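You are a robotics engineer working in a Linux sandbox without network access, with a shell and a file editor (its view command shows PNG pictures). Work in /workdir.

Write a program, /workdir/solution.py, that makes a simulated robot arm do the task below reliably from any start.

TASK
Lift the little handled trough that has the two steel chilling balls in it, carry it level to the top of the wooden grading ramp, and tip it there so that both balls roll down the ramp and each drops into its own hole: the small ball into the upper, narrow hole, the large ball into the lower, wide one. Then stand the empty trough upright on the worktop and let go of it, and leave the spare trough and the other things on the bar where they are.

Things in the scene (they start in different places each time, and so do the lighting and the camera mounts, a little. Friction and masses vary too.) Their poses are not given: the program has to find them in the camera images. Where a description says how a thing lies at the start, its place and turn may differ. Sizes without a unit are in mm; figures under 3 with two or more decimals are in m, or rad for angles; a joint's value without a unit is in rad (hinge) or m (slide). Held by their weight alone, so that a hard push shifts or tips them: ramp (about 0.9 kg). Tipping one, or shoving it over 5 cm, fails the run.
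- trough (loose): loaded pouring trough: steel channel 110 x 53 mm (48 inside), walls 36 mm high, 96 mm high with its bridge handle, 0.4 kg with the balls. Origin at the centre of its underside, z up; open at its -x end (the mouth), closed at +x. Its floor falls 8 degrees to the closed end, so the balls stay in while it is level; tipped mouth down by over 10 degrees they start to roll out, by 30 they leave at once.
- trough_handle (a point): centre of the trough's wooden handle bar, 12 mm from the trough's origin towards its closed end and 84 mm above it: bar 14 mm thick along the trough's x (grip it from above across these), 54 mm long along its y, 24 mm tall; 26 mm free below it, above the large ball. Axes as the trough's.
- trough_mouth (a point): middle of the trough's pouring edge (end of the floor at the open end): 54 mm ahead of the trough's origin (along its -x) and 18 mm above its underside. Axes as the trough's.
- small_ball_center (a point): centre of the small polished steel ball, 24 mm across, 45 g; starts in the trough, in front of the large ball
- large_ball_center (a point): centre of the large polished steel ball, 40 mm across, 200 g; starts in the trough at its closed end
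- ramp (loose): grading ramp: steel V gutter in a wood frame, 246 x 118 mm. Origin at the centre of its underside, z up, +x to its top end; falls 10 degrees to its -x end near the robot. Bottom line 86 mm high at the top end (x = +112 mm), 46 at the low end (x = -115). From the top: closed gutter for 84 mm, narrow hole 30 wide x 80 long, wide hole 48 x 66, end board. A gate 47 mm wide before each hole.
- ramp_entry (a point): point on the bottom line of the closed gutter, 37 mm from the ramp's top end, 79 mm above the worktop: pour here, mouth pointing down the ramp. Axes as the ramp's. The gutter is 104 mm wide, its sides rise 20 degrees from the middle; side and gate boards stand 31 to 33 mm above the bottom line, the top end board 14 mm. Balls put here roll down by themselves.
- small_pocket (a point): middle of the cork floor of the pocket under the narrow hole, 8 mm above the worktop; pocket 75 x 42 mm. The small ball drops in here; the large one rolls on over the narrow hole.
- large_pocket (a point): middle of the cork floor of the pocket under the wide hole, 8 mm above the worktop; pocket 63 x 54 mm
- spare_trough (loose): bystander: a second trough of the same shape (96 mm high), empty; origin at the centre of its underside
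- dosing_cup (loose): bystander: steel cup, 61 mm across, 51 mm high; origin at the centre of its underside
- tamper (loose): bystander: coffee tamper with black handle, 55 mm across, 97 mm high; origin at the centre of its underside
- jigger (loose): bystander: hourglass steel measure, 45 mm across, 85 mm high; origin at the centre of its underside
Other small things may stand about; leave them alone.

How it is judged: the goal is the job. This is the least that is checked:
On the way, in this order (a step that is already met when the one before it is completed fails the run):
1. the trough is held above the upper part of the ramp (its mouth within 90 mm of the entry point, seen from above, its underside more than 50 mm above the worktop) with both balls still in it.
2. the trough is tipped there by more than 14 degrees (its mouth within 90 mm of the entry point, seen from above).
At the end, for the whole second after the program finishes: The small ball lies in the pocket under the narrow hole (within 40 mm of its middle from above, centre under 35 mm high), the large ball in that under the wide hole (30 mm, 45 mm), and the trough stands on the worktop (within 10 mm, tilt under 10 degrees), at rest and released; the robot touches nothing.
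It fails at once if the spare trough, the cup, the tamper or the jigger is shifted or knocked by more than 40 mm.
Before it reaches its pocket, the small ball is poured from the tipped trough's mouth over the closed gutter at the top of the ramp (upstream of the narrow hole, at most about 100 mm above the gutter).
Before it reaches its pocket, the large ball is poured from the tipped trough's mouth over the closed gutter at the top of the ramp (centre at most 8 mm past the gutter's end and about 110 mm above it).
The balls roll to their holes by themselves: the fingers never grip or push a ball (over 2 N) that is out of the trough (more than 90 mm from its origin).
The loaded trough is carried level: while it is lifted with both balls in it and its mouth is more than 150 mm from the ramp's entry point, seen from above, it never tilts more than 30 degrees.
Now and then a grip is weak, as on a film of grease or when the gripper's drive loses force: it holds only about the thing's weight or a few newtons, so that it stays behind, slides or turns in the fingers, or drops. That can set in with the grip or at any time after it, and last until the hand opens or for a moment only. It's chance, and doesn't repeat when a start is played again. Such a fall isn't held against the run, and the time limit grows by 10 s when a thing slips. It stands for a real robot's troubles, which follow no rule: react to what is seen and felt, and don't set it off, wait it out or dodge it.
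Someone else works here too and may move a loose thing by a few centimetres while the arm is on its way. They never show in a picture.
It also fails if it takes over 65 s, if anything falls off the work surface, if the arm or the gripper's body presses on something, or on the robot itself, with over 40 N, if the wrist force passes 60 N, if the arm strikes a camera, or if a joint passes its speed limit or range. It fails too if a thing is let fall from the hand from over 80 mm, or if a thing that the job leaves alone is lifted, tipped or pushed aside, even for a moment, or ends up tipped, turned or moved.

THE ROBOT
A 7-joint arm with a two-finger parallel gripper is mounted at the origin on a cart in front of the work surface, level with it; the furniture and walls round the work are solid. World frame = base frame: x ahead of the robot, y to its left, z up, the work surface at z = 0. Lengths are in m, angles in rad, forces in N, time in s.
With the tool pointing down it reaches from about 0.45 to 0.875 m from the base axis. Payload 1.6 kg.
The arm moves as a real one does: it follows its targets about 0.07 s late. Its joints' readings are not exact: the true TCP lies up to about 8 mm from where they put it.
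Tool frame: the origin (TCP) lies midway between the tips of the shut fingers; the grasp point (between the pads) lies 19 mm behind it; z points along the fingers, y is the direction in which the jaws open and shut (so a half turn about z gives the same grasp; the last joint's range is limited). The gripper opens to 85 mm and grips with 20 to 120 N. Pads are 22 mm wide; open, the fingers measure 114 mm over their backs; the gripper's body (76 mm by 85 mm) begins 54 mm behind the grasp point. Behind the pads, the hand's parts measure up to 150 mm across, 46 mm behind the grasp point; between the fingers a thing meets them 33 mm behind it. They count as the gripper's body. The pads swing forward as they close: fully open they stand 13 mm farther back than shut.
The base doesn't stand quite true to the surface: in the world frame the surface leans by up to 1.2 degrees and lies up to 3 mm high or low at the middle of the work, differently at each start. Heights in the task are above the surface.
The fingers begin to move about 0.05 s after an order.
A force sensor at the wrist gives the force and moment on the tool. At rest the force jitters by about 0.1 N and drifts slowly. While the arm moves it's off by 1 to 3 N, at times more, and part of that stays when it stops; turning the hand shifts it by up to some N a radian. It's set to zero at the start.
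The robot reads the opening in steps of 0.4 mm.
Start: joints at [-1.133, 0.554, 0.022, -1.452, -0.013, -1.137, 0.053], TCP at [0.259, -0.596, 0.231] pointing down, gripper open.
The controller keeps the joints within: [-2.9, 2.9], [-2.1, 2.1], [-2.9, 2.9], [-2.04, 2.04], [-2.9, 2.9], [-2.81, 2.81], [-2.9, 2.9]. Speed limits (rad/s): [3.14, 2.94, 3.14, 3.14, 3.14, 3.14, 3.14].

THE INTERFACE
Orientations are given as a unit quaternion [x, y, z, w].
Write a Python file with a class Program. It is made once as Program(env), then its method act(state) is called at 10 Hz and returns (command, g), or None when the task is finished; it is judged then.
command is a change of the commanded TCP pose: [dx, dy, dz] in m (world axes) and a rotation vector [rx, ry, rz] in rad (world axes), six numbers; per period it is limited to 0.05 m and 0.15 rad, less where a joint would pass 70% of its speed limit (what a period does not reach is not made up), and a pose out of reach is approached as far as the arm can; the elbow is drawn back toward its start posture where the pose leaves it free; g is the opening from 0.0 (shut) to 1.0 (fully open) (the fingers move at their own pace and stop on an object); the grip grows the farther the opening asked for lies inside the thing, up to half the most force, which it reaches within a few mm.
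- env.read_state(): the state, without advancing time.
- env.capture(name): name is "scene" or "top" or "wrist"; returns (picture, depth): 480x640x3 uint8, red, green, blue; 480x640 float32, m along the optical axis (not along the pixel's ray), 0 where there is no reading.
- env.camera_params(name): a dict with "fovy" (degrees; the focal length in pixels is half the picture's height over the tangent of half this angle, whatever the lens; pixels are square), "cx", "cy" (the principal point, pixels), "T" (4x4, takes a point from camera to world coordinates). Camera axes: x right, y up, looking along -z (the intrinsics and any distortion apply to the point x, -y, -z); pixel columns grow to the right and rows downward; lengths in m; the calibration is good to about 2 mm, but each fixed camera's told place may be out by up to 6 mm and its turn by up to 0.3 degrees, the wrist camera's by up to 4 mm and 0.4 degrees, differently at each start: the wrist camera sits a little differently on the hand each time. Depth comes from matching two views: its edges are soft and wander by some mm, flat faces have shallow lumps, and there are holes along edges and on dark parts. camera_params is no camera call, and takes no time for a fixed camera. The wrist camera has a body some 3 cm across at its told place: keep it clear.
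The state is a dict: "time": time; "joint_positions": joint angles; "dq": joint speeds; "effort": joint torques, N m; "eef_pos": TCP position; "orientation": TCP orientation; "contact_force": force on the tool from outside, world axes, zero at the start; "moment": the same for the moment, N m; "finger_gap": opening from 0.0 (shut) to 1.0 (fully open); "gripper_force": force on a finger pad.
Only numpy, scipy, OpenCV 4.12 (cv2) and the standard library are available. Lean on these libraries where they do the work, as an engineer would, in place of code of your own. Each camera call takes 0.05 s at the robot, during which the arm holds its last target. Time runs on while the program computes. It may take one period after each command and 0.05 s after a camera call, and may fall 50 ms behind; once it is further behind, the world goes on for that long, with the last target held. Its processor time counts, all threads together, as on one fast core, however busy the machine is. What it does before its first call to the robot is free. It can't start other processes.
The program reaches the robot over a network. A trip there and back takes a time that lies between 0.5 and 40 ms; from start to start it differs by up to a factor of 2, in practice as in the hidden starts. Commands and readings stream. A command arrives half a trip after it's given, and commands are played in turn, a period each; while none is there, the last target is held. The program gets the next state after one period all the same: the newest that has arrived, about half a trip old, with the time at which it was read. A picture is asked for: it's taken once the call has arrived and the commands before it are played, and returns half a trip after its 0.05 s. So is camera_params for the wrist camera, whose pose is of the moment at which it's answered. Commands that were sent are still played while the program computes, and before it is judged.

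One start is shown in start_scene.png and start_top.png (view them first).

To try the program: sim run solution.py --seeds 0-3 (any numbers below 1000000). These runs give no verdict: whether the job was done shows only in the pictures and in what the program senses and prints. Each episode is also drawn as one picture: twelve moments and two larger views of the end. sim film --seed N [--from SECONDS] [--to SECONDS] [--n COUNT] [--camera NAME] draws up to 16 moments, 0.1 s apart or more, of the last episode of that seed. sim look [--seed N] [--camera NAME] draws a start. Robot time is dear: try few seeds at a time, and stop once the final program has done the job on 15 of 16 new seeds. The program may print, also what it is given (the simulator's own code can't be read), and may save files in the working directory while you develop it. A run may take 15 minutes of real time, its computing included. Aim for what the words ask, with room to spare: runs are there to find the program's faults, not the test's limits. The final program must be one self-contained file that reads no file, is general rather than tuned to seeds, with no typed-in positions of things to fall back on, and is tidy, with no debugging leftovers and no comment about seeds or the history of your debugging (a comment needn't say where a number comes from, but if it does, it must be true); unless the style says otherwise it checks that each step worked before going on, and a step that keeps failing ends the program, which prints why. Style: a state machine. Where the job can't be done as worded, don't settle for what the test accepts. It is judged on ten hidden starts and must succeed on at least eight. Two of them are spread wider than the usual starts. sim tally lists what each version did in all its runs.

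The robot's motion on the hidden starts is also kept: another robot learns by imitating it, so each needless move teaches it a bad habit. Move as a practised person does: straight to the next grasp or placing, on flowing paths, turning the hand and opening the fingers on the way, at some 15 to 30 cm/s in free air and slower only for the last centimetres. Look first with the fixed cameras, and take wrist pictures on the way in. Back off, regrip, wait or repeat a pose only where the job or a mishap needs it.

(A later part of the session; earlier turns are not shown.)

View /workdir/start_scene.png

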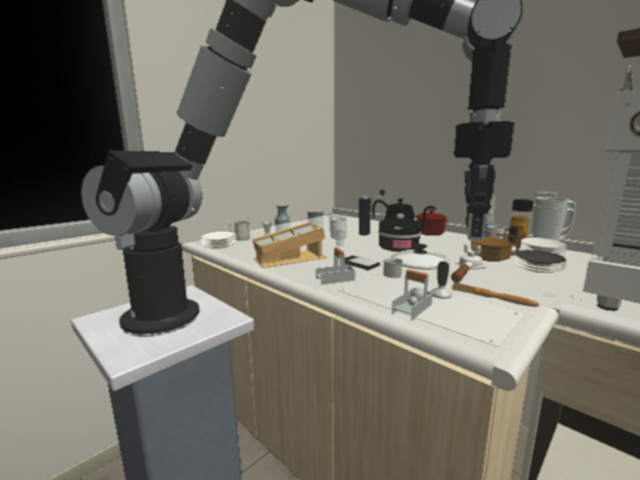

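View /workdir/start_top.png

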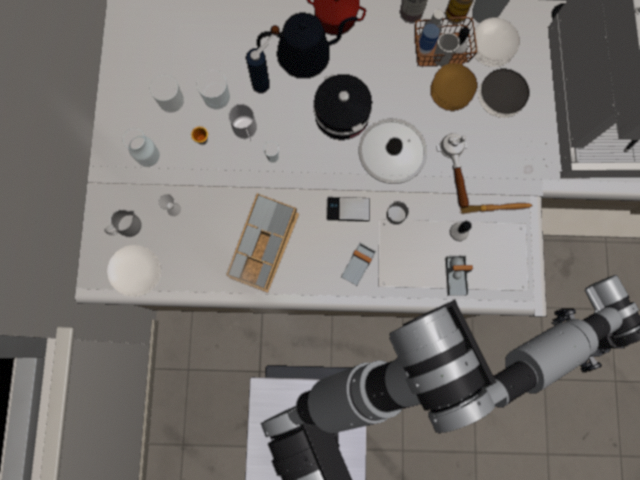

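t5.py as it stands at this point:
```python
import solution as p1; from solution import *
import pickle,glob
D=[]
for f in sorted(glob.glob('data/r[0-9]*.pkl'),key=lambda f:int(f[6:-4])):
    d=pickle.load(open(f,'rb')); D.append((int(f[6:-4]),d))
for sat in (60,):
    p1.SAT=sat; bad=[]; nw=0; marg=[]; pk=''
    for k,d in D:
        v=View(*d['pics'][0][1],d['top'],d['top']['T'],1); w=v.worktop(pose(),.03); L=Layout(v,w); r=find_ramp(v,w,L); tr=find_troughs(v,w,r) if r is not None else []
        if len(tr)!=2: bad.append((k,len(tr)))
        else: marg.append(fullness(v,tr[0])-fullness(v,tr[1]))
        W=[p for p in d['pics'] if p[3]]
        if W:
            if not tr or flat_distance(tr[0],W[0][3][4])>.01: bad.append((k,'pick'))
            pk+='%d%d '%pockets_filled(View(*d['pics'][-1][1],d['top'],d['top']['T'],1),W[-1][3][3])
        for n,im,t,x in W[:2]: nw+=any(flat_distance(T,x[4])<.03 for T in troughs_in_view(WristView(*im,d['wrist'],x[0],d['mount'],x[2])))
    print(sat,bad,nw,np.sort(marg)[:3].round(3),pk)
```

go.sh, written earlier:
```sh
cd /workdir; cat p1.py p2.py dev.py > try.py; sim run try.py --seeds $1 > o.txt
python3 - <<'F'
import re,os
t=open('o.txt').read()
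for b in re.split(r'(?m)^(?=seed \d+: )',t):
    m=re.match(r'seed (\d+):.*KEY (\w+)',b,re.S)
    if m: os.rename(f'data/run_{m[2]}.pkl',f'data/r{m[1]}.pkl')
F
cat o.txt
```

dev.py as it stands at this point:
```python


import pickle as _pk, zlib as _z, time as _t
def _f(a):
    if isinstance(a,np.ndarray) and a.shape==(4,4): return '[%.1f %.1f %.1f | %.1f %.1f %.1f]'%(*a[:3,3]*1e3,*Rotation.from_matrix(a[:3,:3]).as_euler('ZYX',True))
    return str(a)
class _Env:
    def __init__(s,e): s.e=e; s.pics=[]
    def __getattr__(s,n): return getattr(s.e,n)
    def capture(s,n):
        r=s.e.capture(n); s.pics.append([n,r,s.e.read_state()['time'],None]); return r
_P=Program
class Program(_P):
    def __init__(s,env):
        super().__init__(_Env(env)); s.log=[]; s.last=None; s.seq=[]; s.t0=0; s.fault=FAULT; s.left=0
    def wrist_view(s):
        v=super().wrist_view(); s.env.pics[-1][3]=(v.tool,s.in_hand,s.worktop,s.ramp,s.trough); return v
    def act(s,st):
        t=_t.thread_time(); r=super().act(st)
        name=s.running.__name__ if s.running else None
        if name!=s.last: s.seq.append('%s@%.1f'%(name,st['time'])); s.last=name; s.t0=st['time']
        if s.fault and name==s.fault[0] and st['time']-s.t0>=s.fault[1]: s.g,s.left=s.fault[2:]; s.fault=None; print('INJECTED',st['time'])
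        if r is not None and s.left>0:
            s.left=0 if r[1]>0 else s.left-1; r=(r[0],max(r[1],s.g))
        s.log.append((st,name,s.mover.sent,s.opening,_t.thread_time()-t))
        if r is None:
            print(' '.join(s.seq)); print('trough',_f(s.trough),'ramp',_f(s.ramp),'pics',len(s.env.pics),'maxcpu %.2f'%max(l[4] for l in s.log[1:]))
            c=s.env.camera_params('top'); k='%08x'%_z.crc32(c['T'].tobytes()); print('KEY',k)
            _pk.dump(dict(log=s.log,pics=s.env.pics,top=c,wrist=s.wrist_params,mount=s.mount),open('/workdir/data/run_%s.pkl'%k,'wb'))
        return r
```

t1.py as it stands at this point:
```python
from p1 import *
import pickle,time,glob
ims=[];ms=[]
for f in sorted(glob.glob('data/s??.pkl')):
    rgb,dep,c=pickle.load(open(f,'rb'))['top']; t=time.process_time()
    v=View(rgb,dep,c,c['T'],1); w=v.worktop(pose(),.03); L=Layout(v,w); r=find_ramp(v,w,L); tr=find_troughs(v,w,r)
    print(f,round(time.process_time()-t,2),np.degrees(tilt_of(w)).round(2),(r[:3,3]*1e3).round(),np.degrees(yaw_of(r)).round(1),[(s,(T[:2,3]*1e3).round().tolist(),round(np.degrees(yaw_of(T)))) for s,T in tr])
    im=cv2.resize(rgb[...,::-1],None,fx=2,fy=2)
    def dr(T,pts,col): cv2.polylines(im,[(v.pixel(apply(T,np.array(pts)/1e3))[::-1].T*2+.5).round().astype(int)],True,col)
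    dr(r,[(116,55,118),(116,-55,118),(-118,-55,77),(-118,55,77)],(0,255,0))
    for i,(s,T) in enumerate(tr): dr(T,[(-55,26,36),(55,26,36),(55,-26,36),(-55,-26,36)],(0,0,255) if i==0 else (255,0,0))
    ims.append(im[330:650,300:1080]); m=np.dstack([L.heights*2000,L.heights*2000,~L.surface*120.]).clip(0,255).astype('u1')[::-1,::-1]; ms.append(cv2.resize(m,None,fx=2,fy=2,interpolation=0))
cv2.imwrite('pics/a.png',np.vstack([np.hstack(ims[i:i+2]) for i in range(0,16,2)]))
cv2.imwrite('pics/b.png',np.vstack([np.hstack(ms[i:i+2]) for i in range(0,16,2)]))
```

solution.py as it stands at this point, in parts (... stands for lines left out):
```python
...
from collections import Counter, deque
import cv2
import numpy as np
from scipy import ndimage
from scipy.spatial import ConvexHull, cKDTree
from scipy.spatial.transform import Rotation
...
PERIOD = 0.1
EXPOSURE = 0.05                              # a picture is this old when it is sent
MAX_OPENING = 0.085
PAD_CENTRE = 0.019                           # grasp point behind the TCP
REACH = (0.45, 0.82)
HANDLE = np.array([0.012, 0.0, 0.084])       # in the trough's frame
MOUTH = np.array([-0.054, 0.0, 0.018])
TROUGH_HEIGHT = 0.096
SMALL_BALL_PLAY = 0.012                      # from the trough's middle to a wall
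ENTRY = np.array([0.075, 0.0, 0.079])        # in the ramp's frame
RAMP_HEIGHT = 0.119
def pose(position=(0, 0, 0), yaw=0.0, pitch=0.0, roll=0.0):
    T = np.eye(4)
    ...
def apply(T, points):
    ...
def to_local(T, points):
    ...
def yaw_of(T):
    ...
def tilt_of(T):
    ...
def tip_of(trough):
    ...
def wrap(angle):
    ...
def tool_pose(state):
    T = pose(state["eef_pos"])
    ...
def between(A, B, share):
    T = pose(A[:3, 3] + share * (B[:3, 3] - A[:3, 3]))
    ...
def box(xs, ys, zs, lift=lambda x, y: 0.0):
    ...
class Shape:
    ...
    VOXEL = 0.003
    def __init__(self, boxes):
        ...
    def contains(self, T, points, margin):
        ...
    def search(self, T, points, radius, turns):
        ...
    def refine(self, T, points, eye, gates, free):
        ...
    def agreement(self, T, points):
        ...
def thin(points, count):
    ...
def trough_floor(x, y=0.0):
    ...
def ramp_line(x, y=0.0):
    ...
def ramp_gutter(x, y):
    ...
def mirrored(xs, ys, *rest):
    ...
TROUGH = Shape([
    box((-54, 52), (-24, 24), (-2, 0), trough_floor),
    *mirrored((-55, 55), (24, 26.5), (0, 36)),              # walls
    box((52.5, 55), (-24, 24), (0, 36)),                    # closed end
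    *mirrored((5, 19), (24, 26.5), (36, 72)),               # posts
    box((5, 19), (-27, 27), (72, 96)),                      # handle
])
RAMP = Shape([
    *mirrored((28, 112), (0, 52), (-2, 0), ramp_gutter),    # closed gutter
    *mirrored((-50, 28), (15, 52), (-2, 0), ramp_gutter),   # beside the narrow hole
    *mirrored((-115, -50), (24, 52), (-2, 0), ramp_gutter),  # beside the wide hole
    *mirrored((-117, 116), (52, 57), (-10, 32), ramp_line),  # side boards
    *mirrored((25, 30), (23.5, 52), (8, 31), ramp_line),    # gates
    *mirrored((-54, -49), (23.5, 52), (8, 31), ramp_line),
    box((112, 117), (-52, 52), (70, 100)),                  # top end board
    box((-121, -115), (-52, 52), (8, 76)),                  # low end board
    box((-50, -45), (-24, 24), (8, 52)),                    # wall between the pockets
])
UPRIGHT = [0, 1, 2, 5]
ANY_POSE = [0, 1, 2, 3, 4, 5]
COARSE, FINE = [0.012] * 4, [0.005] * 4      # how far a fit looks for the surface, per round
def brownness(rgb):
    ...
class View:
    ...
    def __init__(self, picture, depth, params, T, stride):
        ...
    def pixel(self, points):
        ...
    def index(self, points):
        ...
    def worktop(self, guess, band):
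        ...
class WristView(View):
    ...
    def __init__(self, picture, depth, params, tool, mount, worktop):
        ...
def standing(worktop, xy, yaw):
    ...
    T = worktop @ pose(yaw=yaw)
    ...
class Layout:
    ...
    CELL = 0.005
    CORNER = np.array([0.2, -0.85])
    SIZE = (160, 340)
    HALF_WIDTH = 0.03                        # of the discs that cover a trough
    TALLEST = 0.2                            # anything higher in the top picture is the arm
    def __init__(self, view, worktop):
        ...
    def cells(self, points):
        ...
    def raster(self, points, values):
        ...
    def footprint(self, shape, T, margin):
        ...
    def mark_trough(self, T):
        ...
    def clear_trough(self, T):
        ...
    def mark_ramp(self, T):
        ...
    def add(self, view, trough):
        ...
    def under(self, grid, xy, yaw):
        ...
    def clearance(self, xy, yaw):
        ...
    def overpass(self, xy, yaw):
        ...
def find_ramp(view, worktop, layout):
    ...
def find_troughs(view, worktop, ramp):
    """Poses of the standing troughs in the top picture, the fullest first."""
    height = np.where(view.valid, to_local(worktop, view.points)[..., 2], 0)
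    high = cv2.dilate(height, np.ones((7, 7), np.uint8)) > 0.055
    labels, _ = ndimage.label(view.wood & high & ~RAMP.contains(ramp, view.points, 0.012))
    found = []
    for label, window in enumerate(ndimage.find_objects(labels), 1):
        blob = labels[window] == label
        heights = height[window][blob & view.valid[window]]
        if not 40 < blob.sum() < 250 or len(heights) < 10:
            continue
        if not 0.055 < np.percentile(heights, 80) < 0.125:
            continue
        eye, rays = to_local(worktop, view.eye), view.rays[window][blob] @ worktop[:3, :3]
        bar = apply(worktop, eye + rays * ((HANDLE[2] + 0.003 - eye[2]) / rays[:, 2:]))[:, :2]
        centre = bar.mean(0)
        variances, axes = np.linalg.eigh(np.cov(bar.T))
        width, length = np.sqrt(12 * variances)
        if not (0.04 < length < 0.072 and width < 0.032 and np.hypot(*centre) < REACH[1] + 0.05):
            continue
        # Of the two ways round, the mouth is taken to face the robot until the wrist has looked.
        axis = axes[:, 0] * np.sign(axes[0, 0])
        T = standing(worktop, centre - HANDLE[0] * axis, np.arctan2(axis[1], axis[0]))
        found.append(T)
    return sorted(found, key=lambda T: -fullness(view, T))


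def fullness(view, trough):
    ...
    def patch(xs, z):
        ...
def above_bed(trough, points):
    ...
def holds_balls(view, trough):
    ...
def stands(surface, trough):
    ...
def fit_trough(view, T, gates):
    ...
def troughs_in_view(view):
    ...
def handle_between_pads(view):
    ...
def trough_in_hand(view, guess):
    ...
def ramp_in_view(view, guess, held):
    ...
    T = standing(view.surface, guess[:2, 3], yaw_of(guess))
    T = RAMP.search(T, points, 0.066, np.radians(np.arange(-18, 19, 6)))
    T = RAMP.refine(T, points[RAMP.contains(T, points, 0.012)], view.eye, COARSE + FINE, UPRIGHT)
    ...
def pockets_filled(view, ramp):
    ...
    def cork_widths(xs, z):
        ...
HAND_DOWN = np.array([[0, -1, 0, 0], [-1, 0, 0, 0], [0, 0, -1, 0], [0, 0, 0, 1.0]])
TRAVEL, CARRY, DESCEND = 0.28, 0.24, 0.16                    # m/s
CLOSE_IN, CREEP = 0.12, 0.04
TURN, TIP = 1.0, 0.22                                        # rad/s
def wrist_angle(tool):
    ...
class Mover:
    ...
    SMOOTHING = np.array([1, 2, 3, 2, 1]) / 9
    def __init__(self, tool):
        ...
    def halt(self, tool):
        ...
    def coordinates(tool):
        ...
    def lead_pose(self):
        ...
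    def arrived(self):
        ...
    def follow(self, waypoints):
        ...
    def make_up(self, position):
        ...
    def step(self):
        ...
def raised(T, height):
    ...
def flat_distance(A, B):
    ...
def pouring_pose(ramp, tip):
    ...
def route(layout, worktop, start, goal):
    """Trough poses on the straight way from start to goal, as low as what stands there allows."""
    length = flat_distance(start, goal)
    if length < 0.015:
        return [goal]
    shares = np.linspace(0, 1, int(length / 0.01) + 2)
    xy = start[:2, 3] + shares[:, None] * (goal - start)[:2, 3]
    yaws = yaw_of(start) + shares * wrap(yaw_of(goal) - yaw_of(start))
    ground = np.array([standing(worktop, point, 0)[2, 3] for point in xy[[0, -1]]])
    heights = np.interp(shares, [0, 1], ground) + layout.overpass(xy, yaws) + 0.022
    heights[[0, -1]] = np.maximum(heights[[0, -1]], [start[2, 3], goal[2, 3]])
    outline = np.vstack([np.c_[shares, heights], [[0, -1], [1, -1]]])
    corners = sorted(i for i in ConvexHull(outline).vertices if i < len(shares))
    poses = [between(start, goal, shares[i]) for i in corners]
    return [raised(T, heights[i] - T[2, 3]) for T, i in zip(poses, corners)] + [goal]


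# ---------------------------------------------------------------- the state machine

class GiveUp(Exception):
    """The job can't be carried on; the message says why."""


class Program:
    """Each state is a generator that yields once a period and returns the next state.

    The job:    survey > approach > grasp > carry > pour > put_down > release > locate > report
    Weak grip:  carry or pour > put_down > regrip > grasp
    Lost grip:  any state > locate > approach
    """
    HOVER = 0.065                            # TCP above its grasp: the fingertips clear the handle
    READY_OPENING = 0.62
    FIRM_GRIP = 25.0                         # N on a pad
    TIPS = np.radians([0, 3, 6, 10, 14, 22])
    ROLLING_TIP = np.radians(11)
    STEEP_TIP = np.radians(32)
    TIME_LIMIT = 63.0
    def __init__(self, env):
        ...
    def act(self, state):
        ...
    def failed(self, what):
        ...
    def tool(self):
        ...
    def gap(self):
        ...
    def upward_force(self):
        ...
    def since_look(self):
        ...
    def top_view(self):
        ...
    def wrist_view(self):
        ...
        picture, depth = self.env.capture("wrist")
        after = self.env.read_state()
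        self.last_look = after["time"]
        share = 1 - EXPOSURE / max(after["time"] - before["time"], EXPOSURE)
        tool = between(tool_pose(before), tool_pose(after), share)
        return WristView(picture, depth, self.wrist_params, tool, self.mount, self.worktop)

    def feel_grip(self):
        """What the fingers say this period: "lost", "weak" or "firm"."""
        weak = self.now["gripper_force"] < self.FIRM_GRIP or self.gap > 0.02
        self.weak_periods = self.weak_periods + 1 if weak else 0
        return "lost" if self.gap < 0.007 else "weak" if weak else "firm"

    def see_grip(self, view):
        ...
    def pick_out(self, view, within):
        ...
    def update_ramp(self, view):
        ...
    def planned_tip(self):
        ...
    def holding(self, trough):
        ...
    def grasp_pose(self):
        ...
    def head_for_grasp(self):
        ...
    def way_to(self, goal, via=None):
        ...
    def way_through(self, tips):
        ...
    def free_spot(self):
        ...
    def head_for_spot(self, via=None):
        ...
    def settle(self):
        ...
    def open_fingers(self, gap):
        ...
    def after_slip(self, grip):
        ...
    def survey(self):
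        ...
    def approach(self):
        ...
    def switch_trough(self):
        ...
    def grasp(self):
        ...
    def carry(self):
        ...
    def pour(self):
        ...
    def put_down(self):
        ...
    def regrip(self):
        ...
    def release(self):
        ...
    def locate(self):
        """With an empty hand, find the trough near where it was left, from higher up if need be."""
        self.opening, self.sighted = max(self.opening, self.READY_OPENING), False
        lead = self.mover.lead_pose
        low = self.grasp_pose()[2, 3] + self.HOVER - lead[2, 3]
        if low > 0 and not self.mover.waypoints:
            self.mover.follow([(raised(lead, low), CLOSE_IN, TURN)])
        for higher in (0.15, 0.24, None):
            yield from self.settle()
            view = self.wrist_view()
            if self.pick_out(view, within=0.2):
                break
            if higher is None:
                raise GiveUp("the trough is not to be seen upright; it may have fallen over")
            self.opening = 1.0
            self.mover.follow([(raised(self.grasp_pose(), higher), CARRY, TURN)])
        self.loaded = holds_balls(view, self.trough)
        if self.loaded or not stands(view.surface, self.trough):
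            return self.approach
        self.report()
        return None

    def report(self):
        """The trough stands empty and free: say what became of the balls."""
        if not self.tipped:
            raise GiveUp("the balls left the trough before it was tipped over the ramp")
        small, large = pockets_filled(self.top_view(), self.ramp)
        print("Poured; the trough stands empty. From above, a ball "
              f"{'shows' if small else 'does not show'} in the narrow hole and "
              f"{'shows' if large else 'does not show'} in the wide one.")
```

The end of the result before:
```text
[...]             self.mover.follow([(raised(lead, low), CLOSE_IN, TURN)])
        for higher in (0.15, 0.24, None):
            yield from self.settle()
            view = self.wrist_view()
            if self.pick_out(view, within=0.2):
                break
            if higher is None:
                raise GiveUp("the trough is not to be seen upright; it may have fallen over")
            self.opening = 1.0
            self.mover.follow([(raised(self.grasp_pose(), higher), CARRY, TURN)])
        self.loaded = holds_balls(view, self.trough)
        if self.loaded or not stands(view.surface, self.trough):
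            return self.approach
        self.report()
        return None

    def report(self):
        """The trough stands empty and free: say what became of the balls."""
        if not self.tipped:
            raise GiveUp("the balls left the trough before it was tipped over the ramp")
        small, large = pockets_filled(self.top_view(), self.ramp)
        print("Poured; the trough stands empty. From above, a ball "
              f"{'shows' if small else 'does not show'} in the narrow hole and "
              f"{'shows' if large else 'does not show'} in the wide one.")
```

```bash
cd /workdir; cat > t7.py <<'E'
from solution import *
import pickle,glob
S=[]
for f in sorted(glob.glob('data/r[0-9]*.pkl'),key=lambda f:int(f[6:-4])):
    d=pickle.load(open(f,'rb')); v=View(*d['pics'][0][1],d['top'],d['top']['T'],1); w=v.worktop(pose(),.03); L=Layout(v,w); r=find_ramp(v,w,L)
    h=np.where(v.valid,to_local(w,v.points)[...,2],0); high=cv2.dilate(h,np.ones((7,7),'u1'))>.055
    m=v.wood&high&~RAMP.contains(r,v.points,.012); l,n=ndimage.label(m); o=[]
    for i in range(1,n+1):
        b=l==i; rr,cc=np.nonzero(b)
        if 20<b.sum()<400 and 185<rr.mean()<300 and 290<cc.mean()<560:
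            p=v.eye+v.rays[b]*((.087-v.eye[2])/v.rays[b][:,2:]); o.append((int(b.sum()),int((b&v.valid).sum()),round(np.percentile(h[b&v.valid],80)*1e3),*np.sqrt(12e6*np.linalg.eigvalsh(np.cov(p[:,:2].T))).round().tolist()))
    print(f,o)
    if 'r25' in f: cv2.imwrite('pics/a.png',cv2.resize(np.vstack([x[170:320,300:540] for x in (v.rgb[...,::-1],np.dstack([m*255,np.clip(h*2000,0,255),v.wood*255]).astype('u1'))]),None,fx=4,fy=4,interpolation=0))
E
OPENBLAS_NUM_THREADS=1 python3 t7.py
```

View /workdir/pics/a.png

```text
data/r0.pkl [(105, 80, 78, 15.0, 53.0), (103, 90, 77, 14.0, 52.0)]
data/r1.pkl [(46, 44, 56, 14.0, 25.0), (113, 94, 84, 16.0, 51.0), (112, 72, 80, 15.0, 53.0)]
data/r2.pkl [(106, 47, 82, 16.0, 51.0), (111, 106, 78, 16.0, 51.0)]
Traceback (most recent call last):
  File "/workdir/t7.py", line 11, in <module>
    p=v.eye+v.rays[b]*((.087-v.eye[2])/v.rays[b][:,2:]); o.append((int(b.sum()),int((b&v.valid).sum()),round(np.percentile(h[b&v.valid],80)*1e3),*np.sqrt(12e6*np.linalg.eigvalsh(np.cov(p[:,:2].T))).round().tolist()))
                                                                                                             ~~~~~~~~~~~~~^^^^^^^^^^^^^^^^^
IndexError: index -1 is out of bounds for axis 0 with size 0
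```

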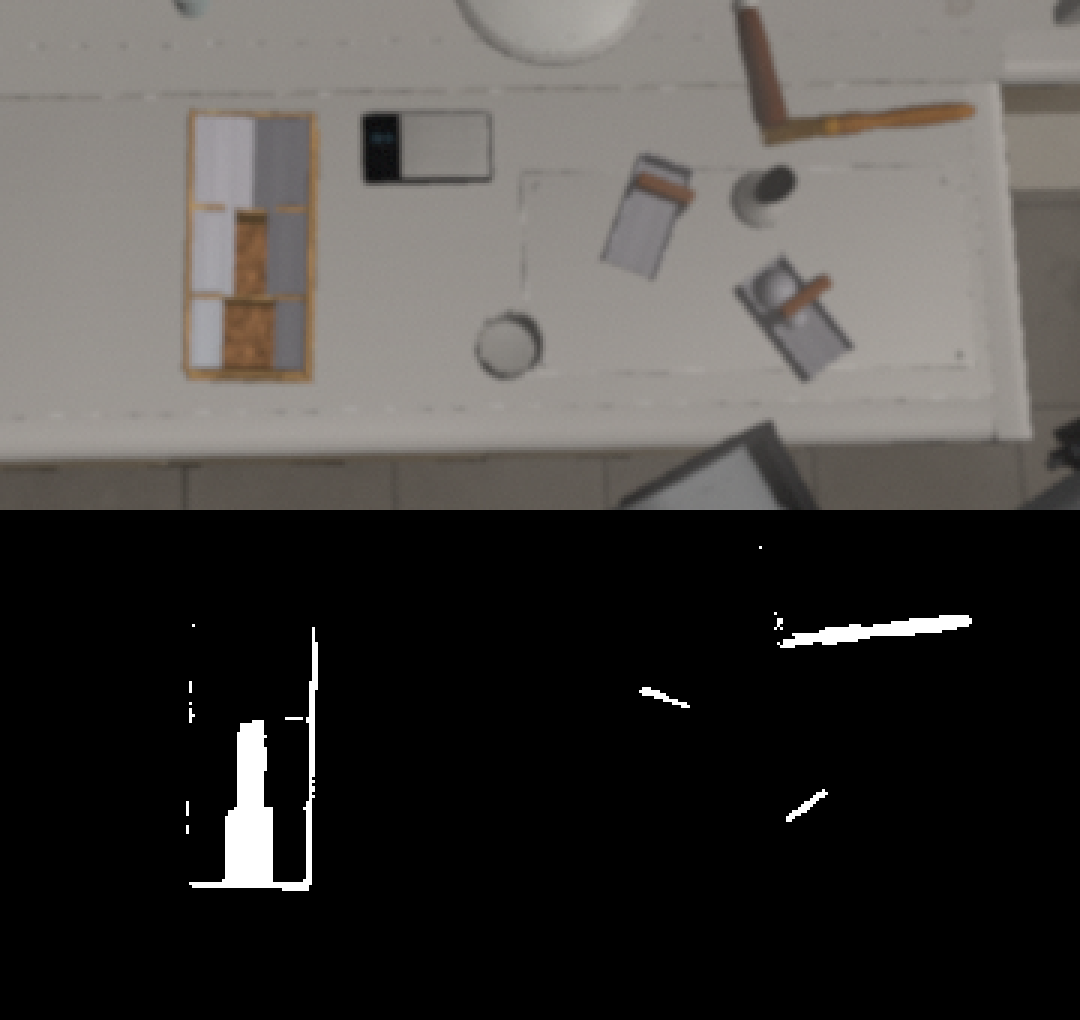

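```bash
cd /workdir; sed -i 's/round(np.percentile(h\[b&v.valid\],80)\*1e3)/round(np.percentile(np.r_[0,h[b\&v.valid]],80)*1e3)/' t7.py; OPENBLAS_NUM_THREADS=1 python3 t7.py
```

View /workdir/pics/a.png

```text
data/r0.pkl [(105, 80, 78, 15.0, 53.0), (103, 90, 77, 14.0, 52.0)]
data/r1.pkl [(46, 44, 56, 14.0, 25.0), (113, 94, 84, 16.0, 51.0), (112, 72, 80, 15.0, 53.0)]
data/r2.pkl [(106, 47, 82, 16.0, 51.0), (111, 106, 78, 16.0, 51.0)]
data/r3.pkl [(40, 0, 0, 7.0, 50.0), (103, 101, 80, 16.0, 49.0), (100, 71, 74, 14.0, 53.0)]
data/r4.pkl [(112, 85, 78, 16.0, 53.0), (114, 114, 80, 15.0, 53.0)]
data/r5.pkl [(122, 106, 80, 17.0, 52.0), (98, 73, 75, 14.0, 51.0)]
data/r6.pkl [(21, 0, 0, 6.0, 26.0), (95, 95, 79, 15.0, 51.0), (104, 100, 81, 15.0, 51.0)]
data/r7.pkl [(110, 103, 77, 15.0, 54.0), (112, 78, 74, 15.0, 54.0)]
data/r8.pkl [(106, 72, 77, 15.0, 52.0), (117, 117, 81, 17.0, 53.0)]
data/r9.pkl [(107, 89, 74, 15.0, 53.0), (111, 107, 80, 15.0, 54.0)]
data/r10.pkl [(108, 95, 79, 16.0, 52.0), (96, 77, 78, 13.0, 54.0)]
data/r11.pkl [(114, 104, 77, 16.0, 50.0), (105, 93, 76, 14.0, 51.0)]
data/r12.pkl [(104, 81, 78, 15.0, 53.0), (103, 89, 78, 15.0, 51.0)]
data/r13.pkl [(96, 91, 85, 14.0, 50.0), (96, 76, 79, 13.0, 52.0)]
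data/r14.pkl [(100, 65, 75, 15.0, 50.0), (109, 105, 82, 15.0, 53.0)]
data/r15.pkl [(109, 103, 84, 15.0, 52.0), (98, 96, 77, 13.0, 52.0)]
data/r16.pkl [(107, 72, 83, 16.0, 53.0), (98, 61, 81, 15.0, 49.0)]
data/r17.pkl [(103, 89, 83, 15.0, 52.0), (92, 59, 80, 13.0, 51.0)]
data/r18.pkl [(113, 113, 84, 16.0, 52.0), (100, 73, 74, 14.0, 52.0)]
data/r19.pkl [(110, 97, 80, 17.0, 53.0), (106, 101, 81, 16.0, 50.0)]
data/r20.pkl [(69, 0, 0, 10.0, 91.0), (71, 62, 76, 11.0, 50.0), (41, 0, 0, 7.0, 48.0), (67, 52, 81, 10.0, 50.0), (21, 0, 0, 7.0, 23.0)]
data/r21.pkl [(103, 84, 84, 16.0, 48.0), (116, 88, 76, 15.0, 55.0)]
data/r22.pkl [(97, 85, 73, 14.0, 51.0), (109, 94, 81, 15.0, 54.0)]
data/r23.pkl [(107, 86, 84, 17.0, 50.0), (97, 89, 79, 14.0, 52.0)]
data/r24.pkl [(26, 0, 0, 7.0, 30.0), (36, 0, 0, 7.0, 36.0), (93, 60, 78, 13.0, 51.0), (94, 94, 81, 13.0, 52.0)]
data/r25.pkl [(56, 0, 0, 9.0, 48.0), (91, 90, 85, 13.0, 53.0)]
data/r26.pkl [(25, 22, 36, 8.0, 32.0), (104, 102, 83, 15.0, 50.0), (87, 53, 74, 14.0, 46.0)]
data/r27.pkl [(74, 0, 0, 8.0, 75.0), (99, 65, 85, 15.0, 51.0), (102, 81, 82, 15.0, 51.0)]
```

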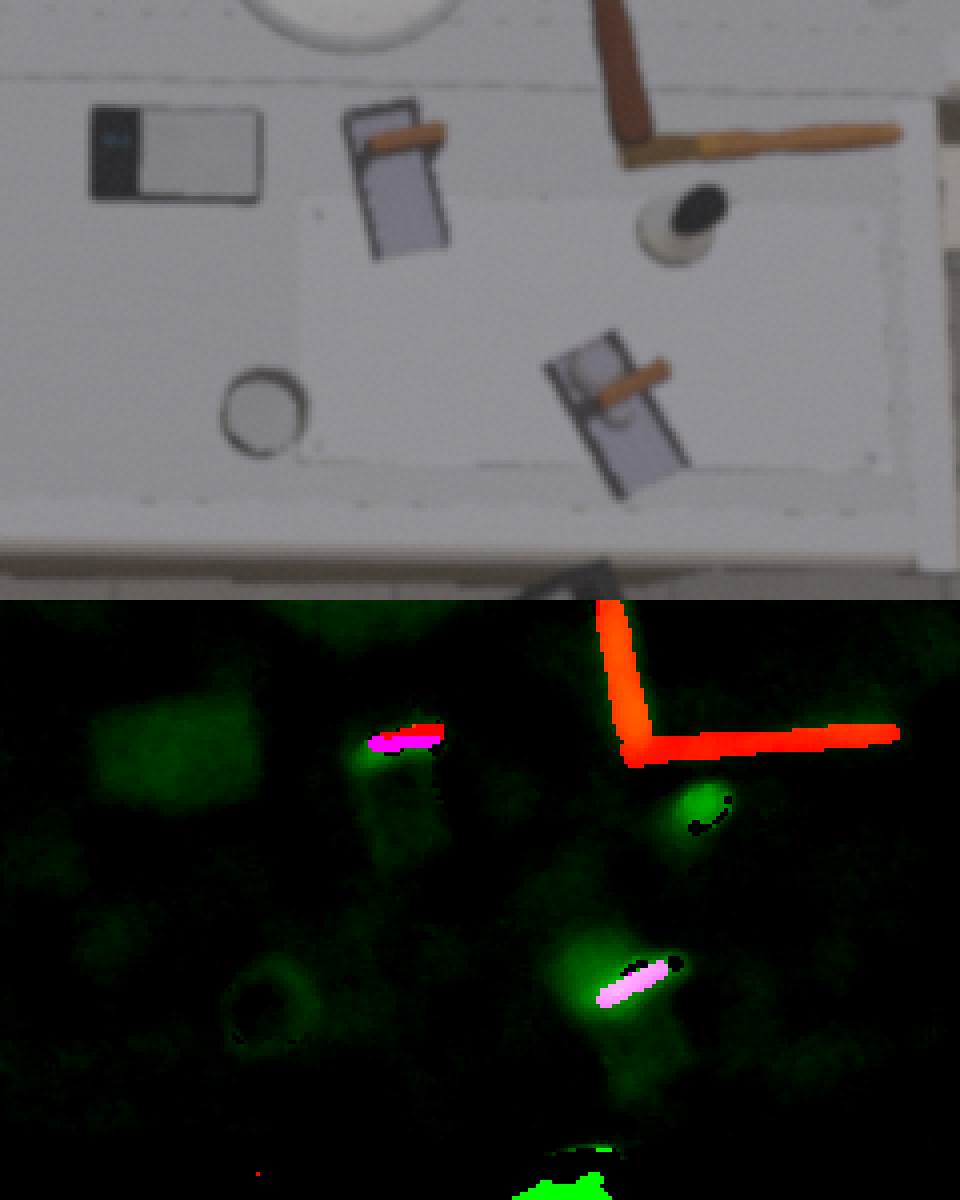

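```bash
cd /workdir; python3 - <<'E'
def cut(s,a,b,new):
    i=s.index(a); j=s.index(b,i) if b else len(s); return s[:i]+new+s[j:]
def rep(s,a,b):
    assert a in s,a; return s.replace(a,b)
s=open('p1.py').read()
s=cut(s,'    height = np.where(view.valid, to_local(worktop','        eye, rays = to_local(worktop','''    height = np.where(view.valid, to_local(worktop, view.points)[..., 2], 0)
    square = np.ones((11, 11), np.uint8)
    highest, lowest = cv2.dilate(height, square), cv2.erode(height, square)
    # A handle can fall wholly into a hole in the depth; then only its posts show as raised.
    raised_wood = view.wood & np.where(view.valid, (height > 0.04) | (highest > 0.07), highest > 0.03)
    labels, _ = ndimage.label(raised_wood & ~RAMP.contains(ramp, view.points, 0.012))
    found = []
    for label, window in enumerate(ndimage.find_objects(labels), 1):
        blob = labels[window] == label
        heights = height[window][blob & view.valid[window]]
        if not 40 < blob.sum() < 250 or highest[window].max() > 0.13 or lowest[window].min() < -0.04:
            continue
        if len(heights) > blob.sum() / 2 and np.percentile(heights, 80) < 0.055:
            continue
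''')
s=s.replace("raised_wood = view.wood & np.where(view.valid, (height > 0.04) | (highest > 0.07), highest > 0.03)\n    labels, _ = ndimage.label(raised_wood &","high = np.where(view.valid, (height > 0.04) | (highest > 0.07), highest > 0.03)\n    labels, _ = ndimage.label(view.wood & high &")
s=rep(s,"        if not 40 < blob.sum() < 250 or highest[window].max() > 0.13 or lowest[window].min() < -0.04:\n","        on_worktop = np.median(highest[window]) < 0.13 and np.median(lowest[window]) > -0.04\n        if not (on_worktop and 40 < blob.sum() < 250):\n")
s=rep(s,"        T = standing(worktop, centre - HANDLE[0] * axis, np.arctan2(axis[1], axis[0]))\n        found.append(T)\n","        found.append(standing(worktop, centre - HANDLE[0] * axis, np.arctan2(axis[1], axis[0])))\n")
open('p1.py','w').write(s)
s=open('p2.py').read()
s=rep(s,'''        if self.loaded or not stands(view.surface, self.trough):
            return self.approach
        self.report()
        return None

    def report(self):
        """The trough stands empty and free: say what became of the balls."""
''','''        if self.loaded:
            return self.approach
        if not stands(view.surface, self.trough):
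            self.failed("the empty trough does not stand flat on the worktop")
            return self.approach
        return self.report

    def report(self):
        """The trough stands empty and free: say what became of the balls, and finish."""
''')
s=rep(s,'''in the wide one.")\n''','''in the wide one.")\n''')
s=rep(s,"    Lost grip:  any state > locate > approach\n","    Lost grip:  any state > locate > approach\n    The last state, report, takes no period and returns None.\n")
s=rep(s,'''    def feel_grip(self):
        """What the fingers say this period: "lost", "weak" or "firm"."""''','''    def feel_grip(self):
        """What the fingers say this period: "lost", "weak" or "firm". Counts weak periods."""''')
open('p2.py','w').write(s)
s=open('dev.py').read()
s=s.replace("_P=Program","if FAULT=='swap':\n    FAULT=None; _ft=find_troughs; find_troughs=lambda *a:_ft(*a)[::-1]\n_P=Program")
open('dev.py','w').write(s)
E
cat p1.py p2.py > solution.py; OPENBLAS_NUM_THREADS=1 python3 t5.py; OPENBLAS_NUM_THREADS=1 python3 - <<'E'
from solution import *
import pickle,glob
o=[]
for f in sorted(glob.glob('data/s??.pkl')):
    rgb,dep,c=pickle.load(open(f,'rb'))['top']; v=View(rgb,dep,c,c['T'],1); w=v.worktop(pose(),.03); r=find_ramp(v,w,Layout(v,w)); a=find_troughs(v,w,r)
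    d2=dep.copy(); h=to_local(a[0],v.points); d2[ndimage.binary_dilation(v.wood&(np.linalg.norm(v.points[...,:2]-a[0][:2,3],axis=-1)<.07))]=0
    b=find_troughs(View(rgb,d2,c,c['T'],1),w,r); o.append((len(a),len(b),round(flat_distance(a[0],b[0])*1e3)))
print(o)
E
bash go.sh 3 "'swap'" | grep -v drawn; bash go.sh 8 "('pour',0.5,0.163,99)"| grep -v drawn;  bash go.sh 12 "('pour',1.5,0.163,99)"| grep -v drawn; bash go.sh 15 "('grasp',0.0,0.163,99)"| grep -v drawn
```

```text
60 [(0, 3), (1, 3), (4, 3), (4, 'pick'), (5, 3), (7, 3), (8, 3), (9, 3), (12, 5), (12, 'pick'), (14, 3), (15, 3), (16, 3), (20, 3), (23, 3), (25, 5), (27, 3)] 54 [0.066 0.067 0.069] 11 11 11 11 11 11 11 11 11 11 11 11 01 11 11 01 11 11 11 11 11 11 11 11 11 11 11 11 
[(3, 3, 0), (3, 3, 0), (2, 2, 0), (2, 2, 0), (3, 2, 412), (3, 3, 0), (2, 2, 0), (3, 3, 0), (3, 3, 0), (3, 3, 0), (2, 2, 0), (2, 2, 1), (5, 4, 567), (2, 2, 0), (3, 3, 0), (3, 3, 0)]
seed 3: ran (13.64 s, 0.21 s of it while the program computed)
  peaks : {'wrist_N': 5.11, 'joint_speed': 0.38}; upsets: ['ramp was moved 25 mm at 3.3 s']
    1.4 s: this trough is the empty one
    Poured; the trough stands empty. From above, a ball shows in the narrow hole and shows in the wide one.
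    approach@0.0 switch_trough@1.4 approach@1.6 grasp@3.6 carry@4.0 pour@6.2 put_down@8.7 release@11.2 locate@11.4 None@12.2
    trough [490.5 -80.4 -5.7 | 2.1 -0.5 0.4] ramp [467.8 121.5 -5.0 | 2.2 -0.6 0.2] pics 14 maxcpu 0.11
1 run
seed 8: ran (19.71 s, 0.22 s of it while the program computed)
  peaks : {'wrist_N': 6.14, 'joint_speed': 0.29}
    INJECTED 6.6833
    7.1 s: the grip is slipping
    Poured; the trough stands empty. From above, a ball shows in the narrow hole and shows in the wide one.
    approach@0.0 grasp@3.0 carry@3.4 pour@6.2 put_down@7.1 regrip@9.4 grasp@10.3 carry@10.7 pour@12.3 put_down@14.7 release@17.3 locate@17.5 None@18.3
    trough [499.8 -0.0 -2.1 | 2.9 1.4 -0.1] ramp [538.1 199.1 -2.5 | 3.2 1.4 -0.2] pics 27 maxcpu 0.11
1 run
seed 12: ran (8.51 s, 0.24 s of it while the program computed)
  peaks : {'wrist_N': 2.3, 'joint_speed': 0.22}
    5.0 s: the trough is not where it was seen
    Stopped: the trough is not to be seen upright; it may have fallen over.
    approach@0.0 locate@5.0 None@7.2
    trough [627.6 410.0 6.2 | -86.3 -0.4 0.9] ramp [540.3 339.1 2.2 | 2.4 -0.9 -0.4] pics 7 maxcpu 0.08
1 run
seed 15: ran (15.64 s, 0.22 s of it while the program computed)
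  peaks : {'wrist_N': 4.64, 'joint_speed': 0.25}
    INJECTED 2.775
    3.8 s: the handle is not held firmly
    Poured; the trough stands empty. From above, a ball shows in the narrow hole and shows in the wide one.
    approach@0.0 grasp@2.8 regrip@3.8 grasp@4.7 carry@5.1 pour@8.4 put_down@10.9 release@13.2 locate@13.4 None@14.2
    trough [489.5 21.2 -4.4 | -14.0 0.6 1.0] ramp [527.8 211.9 -2.3 | -14.1 0.5 0.9] pics 16 maxcpu 0.11
1 run
```

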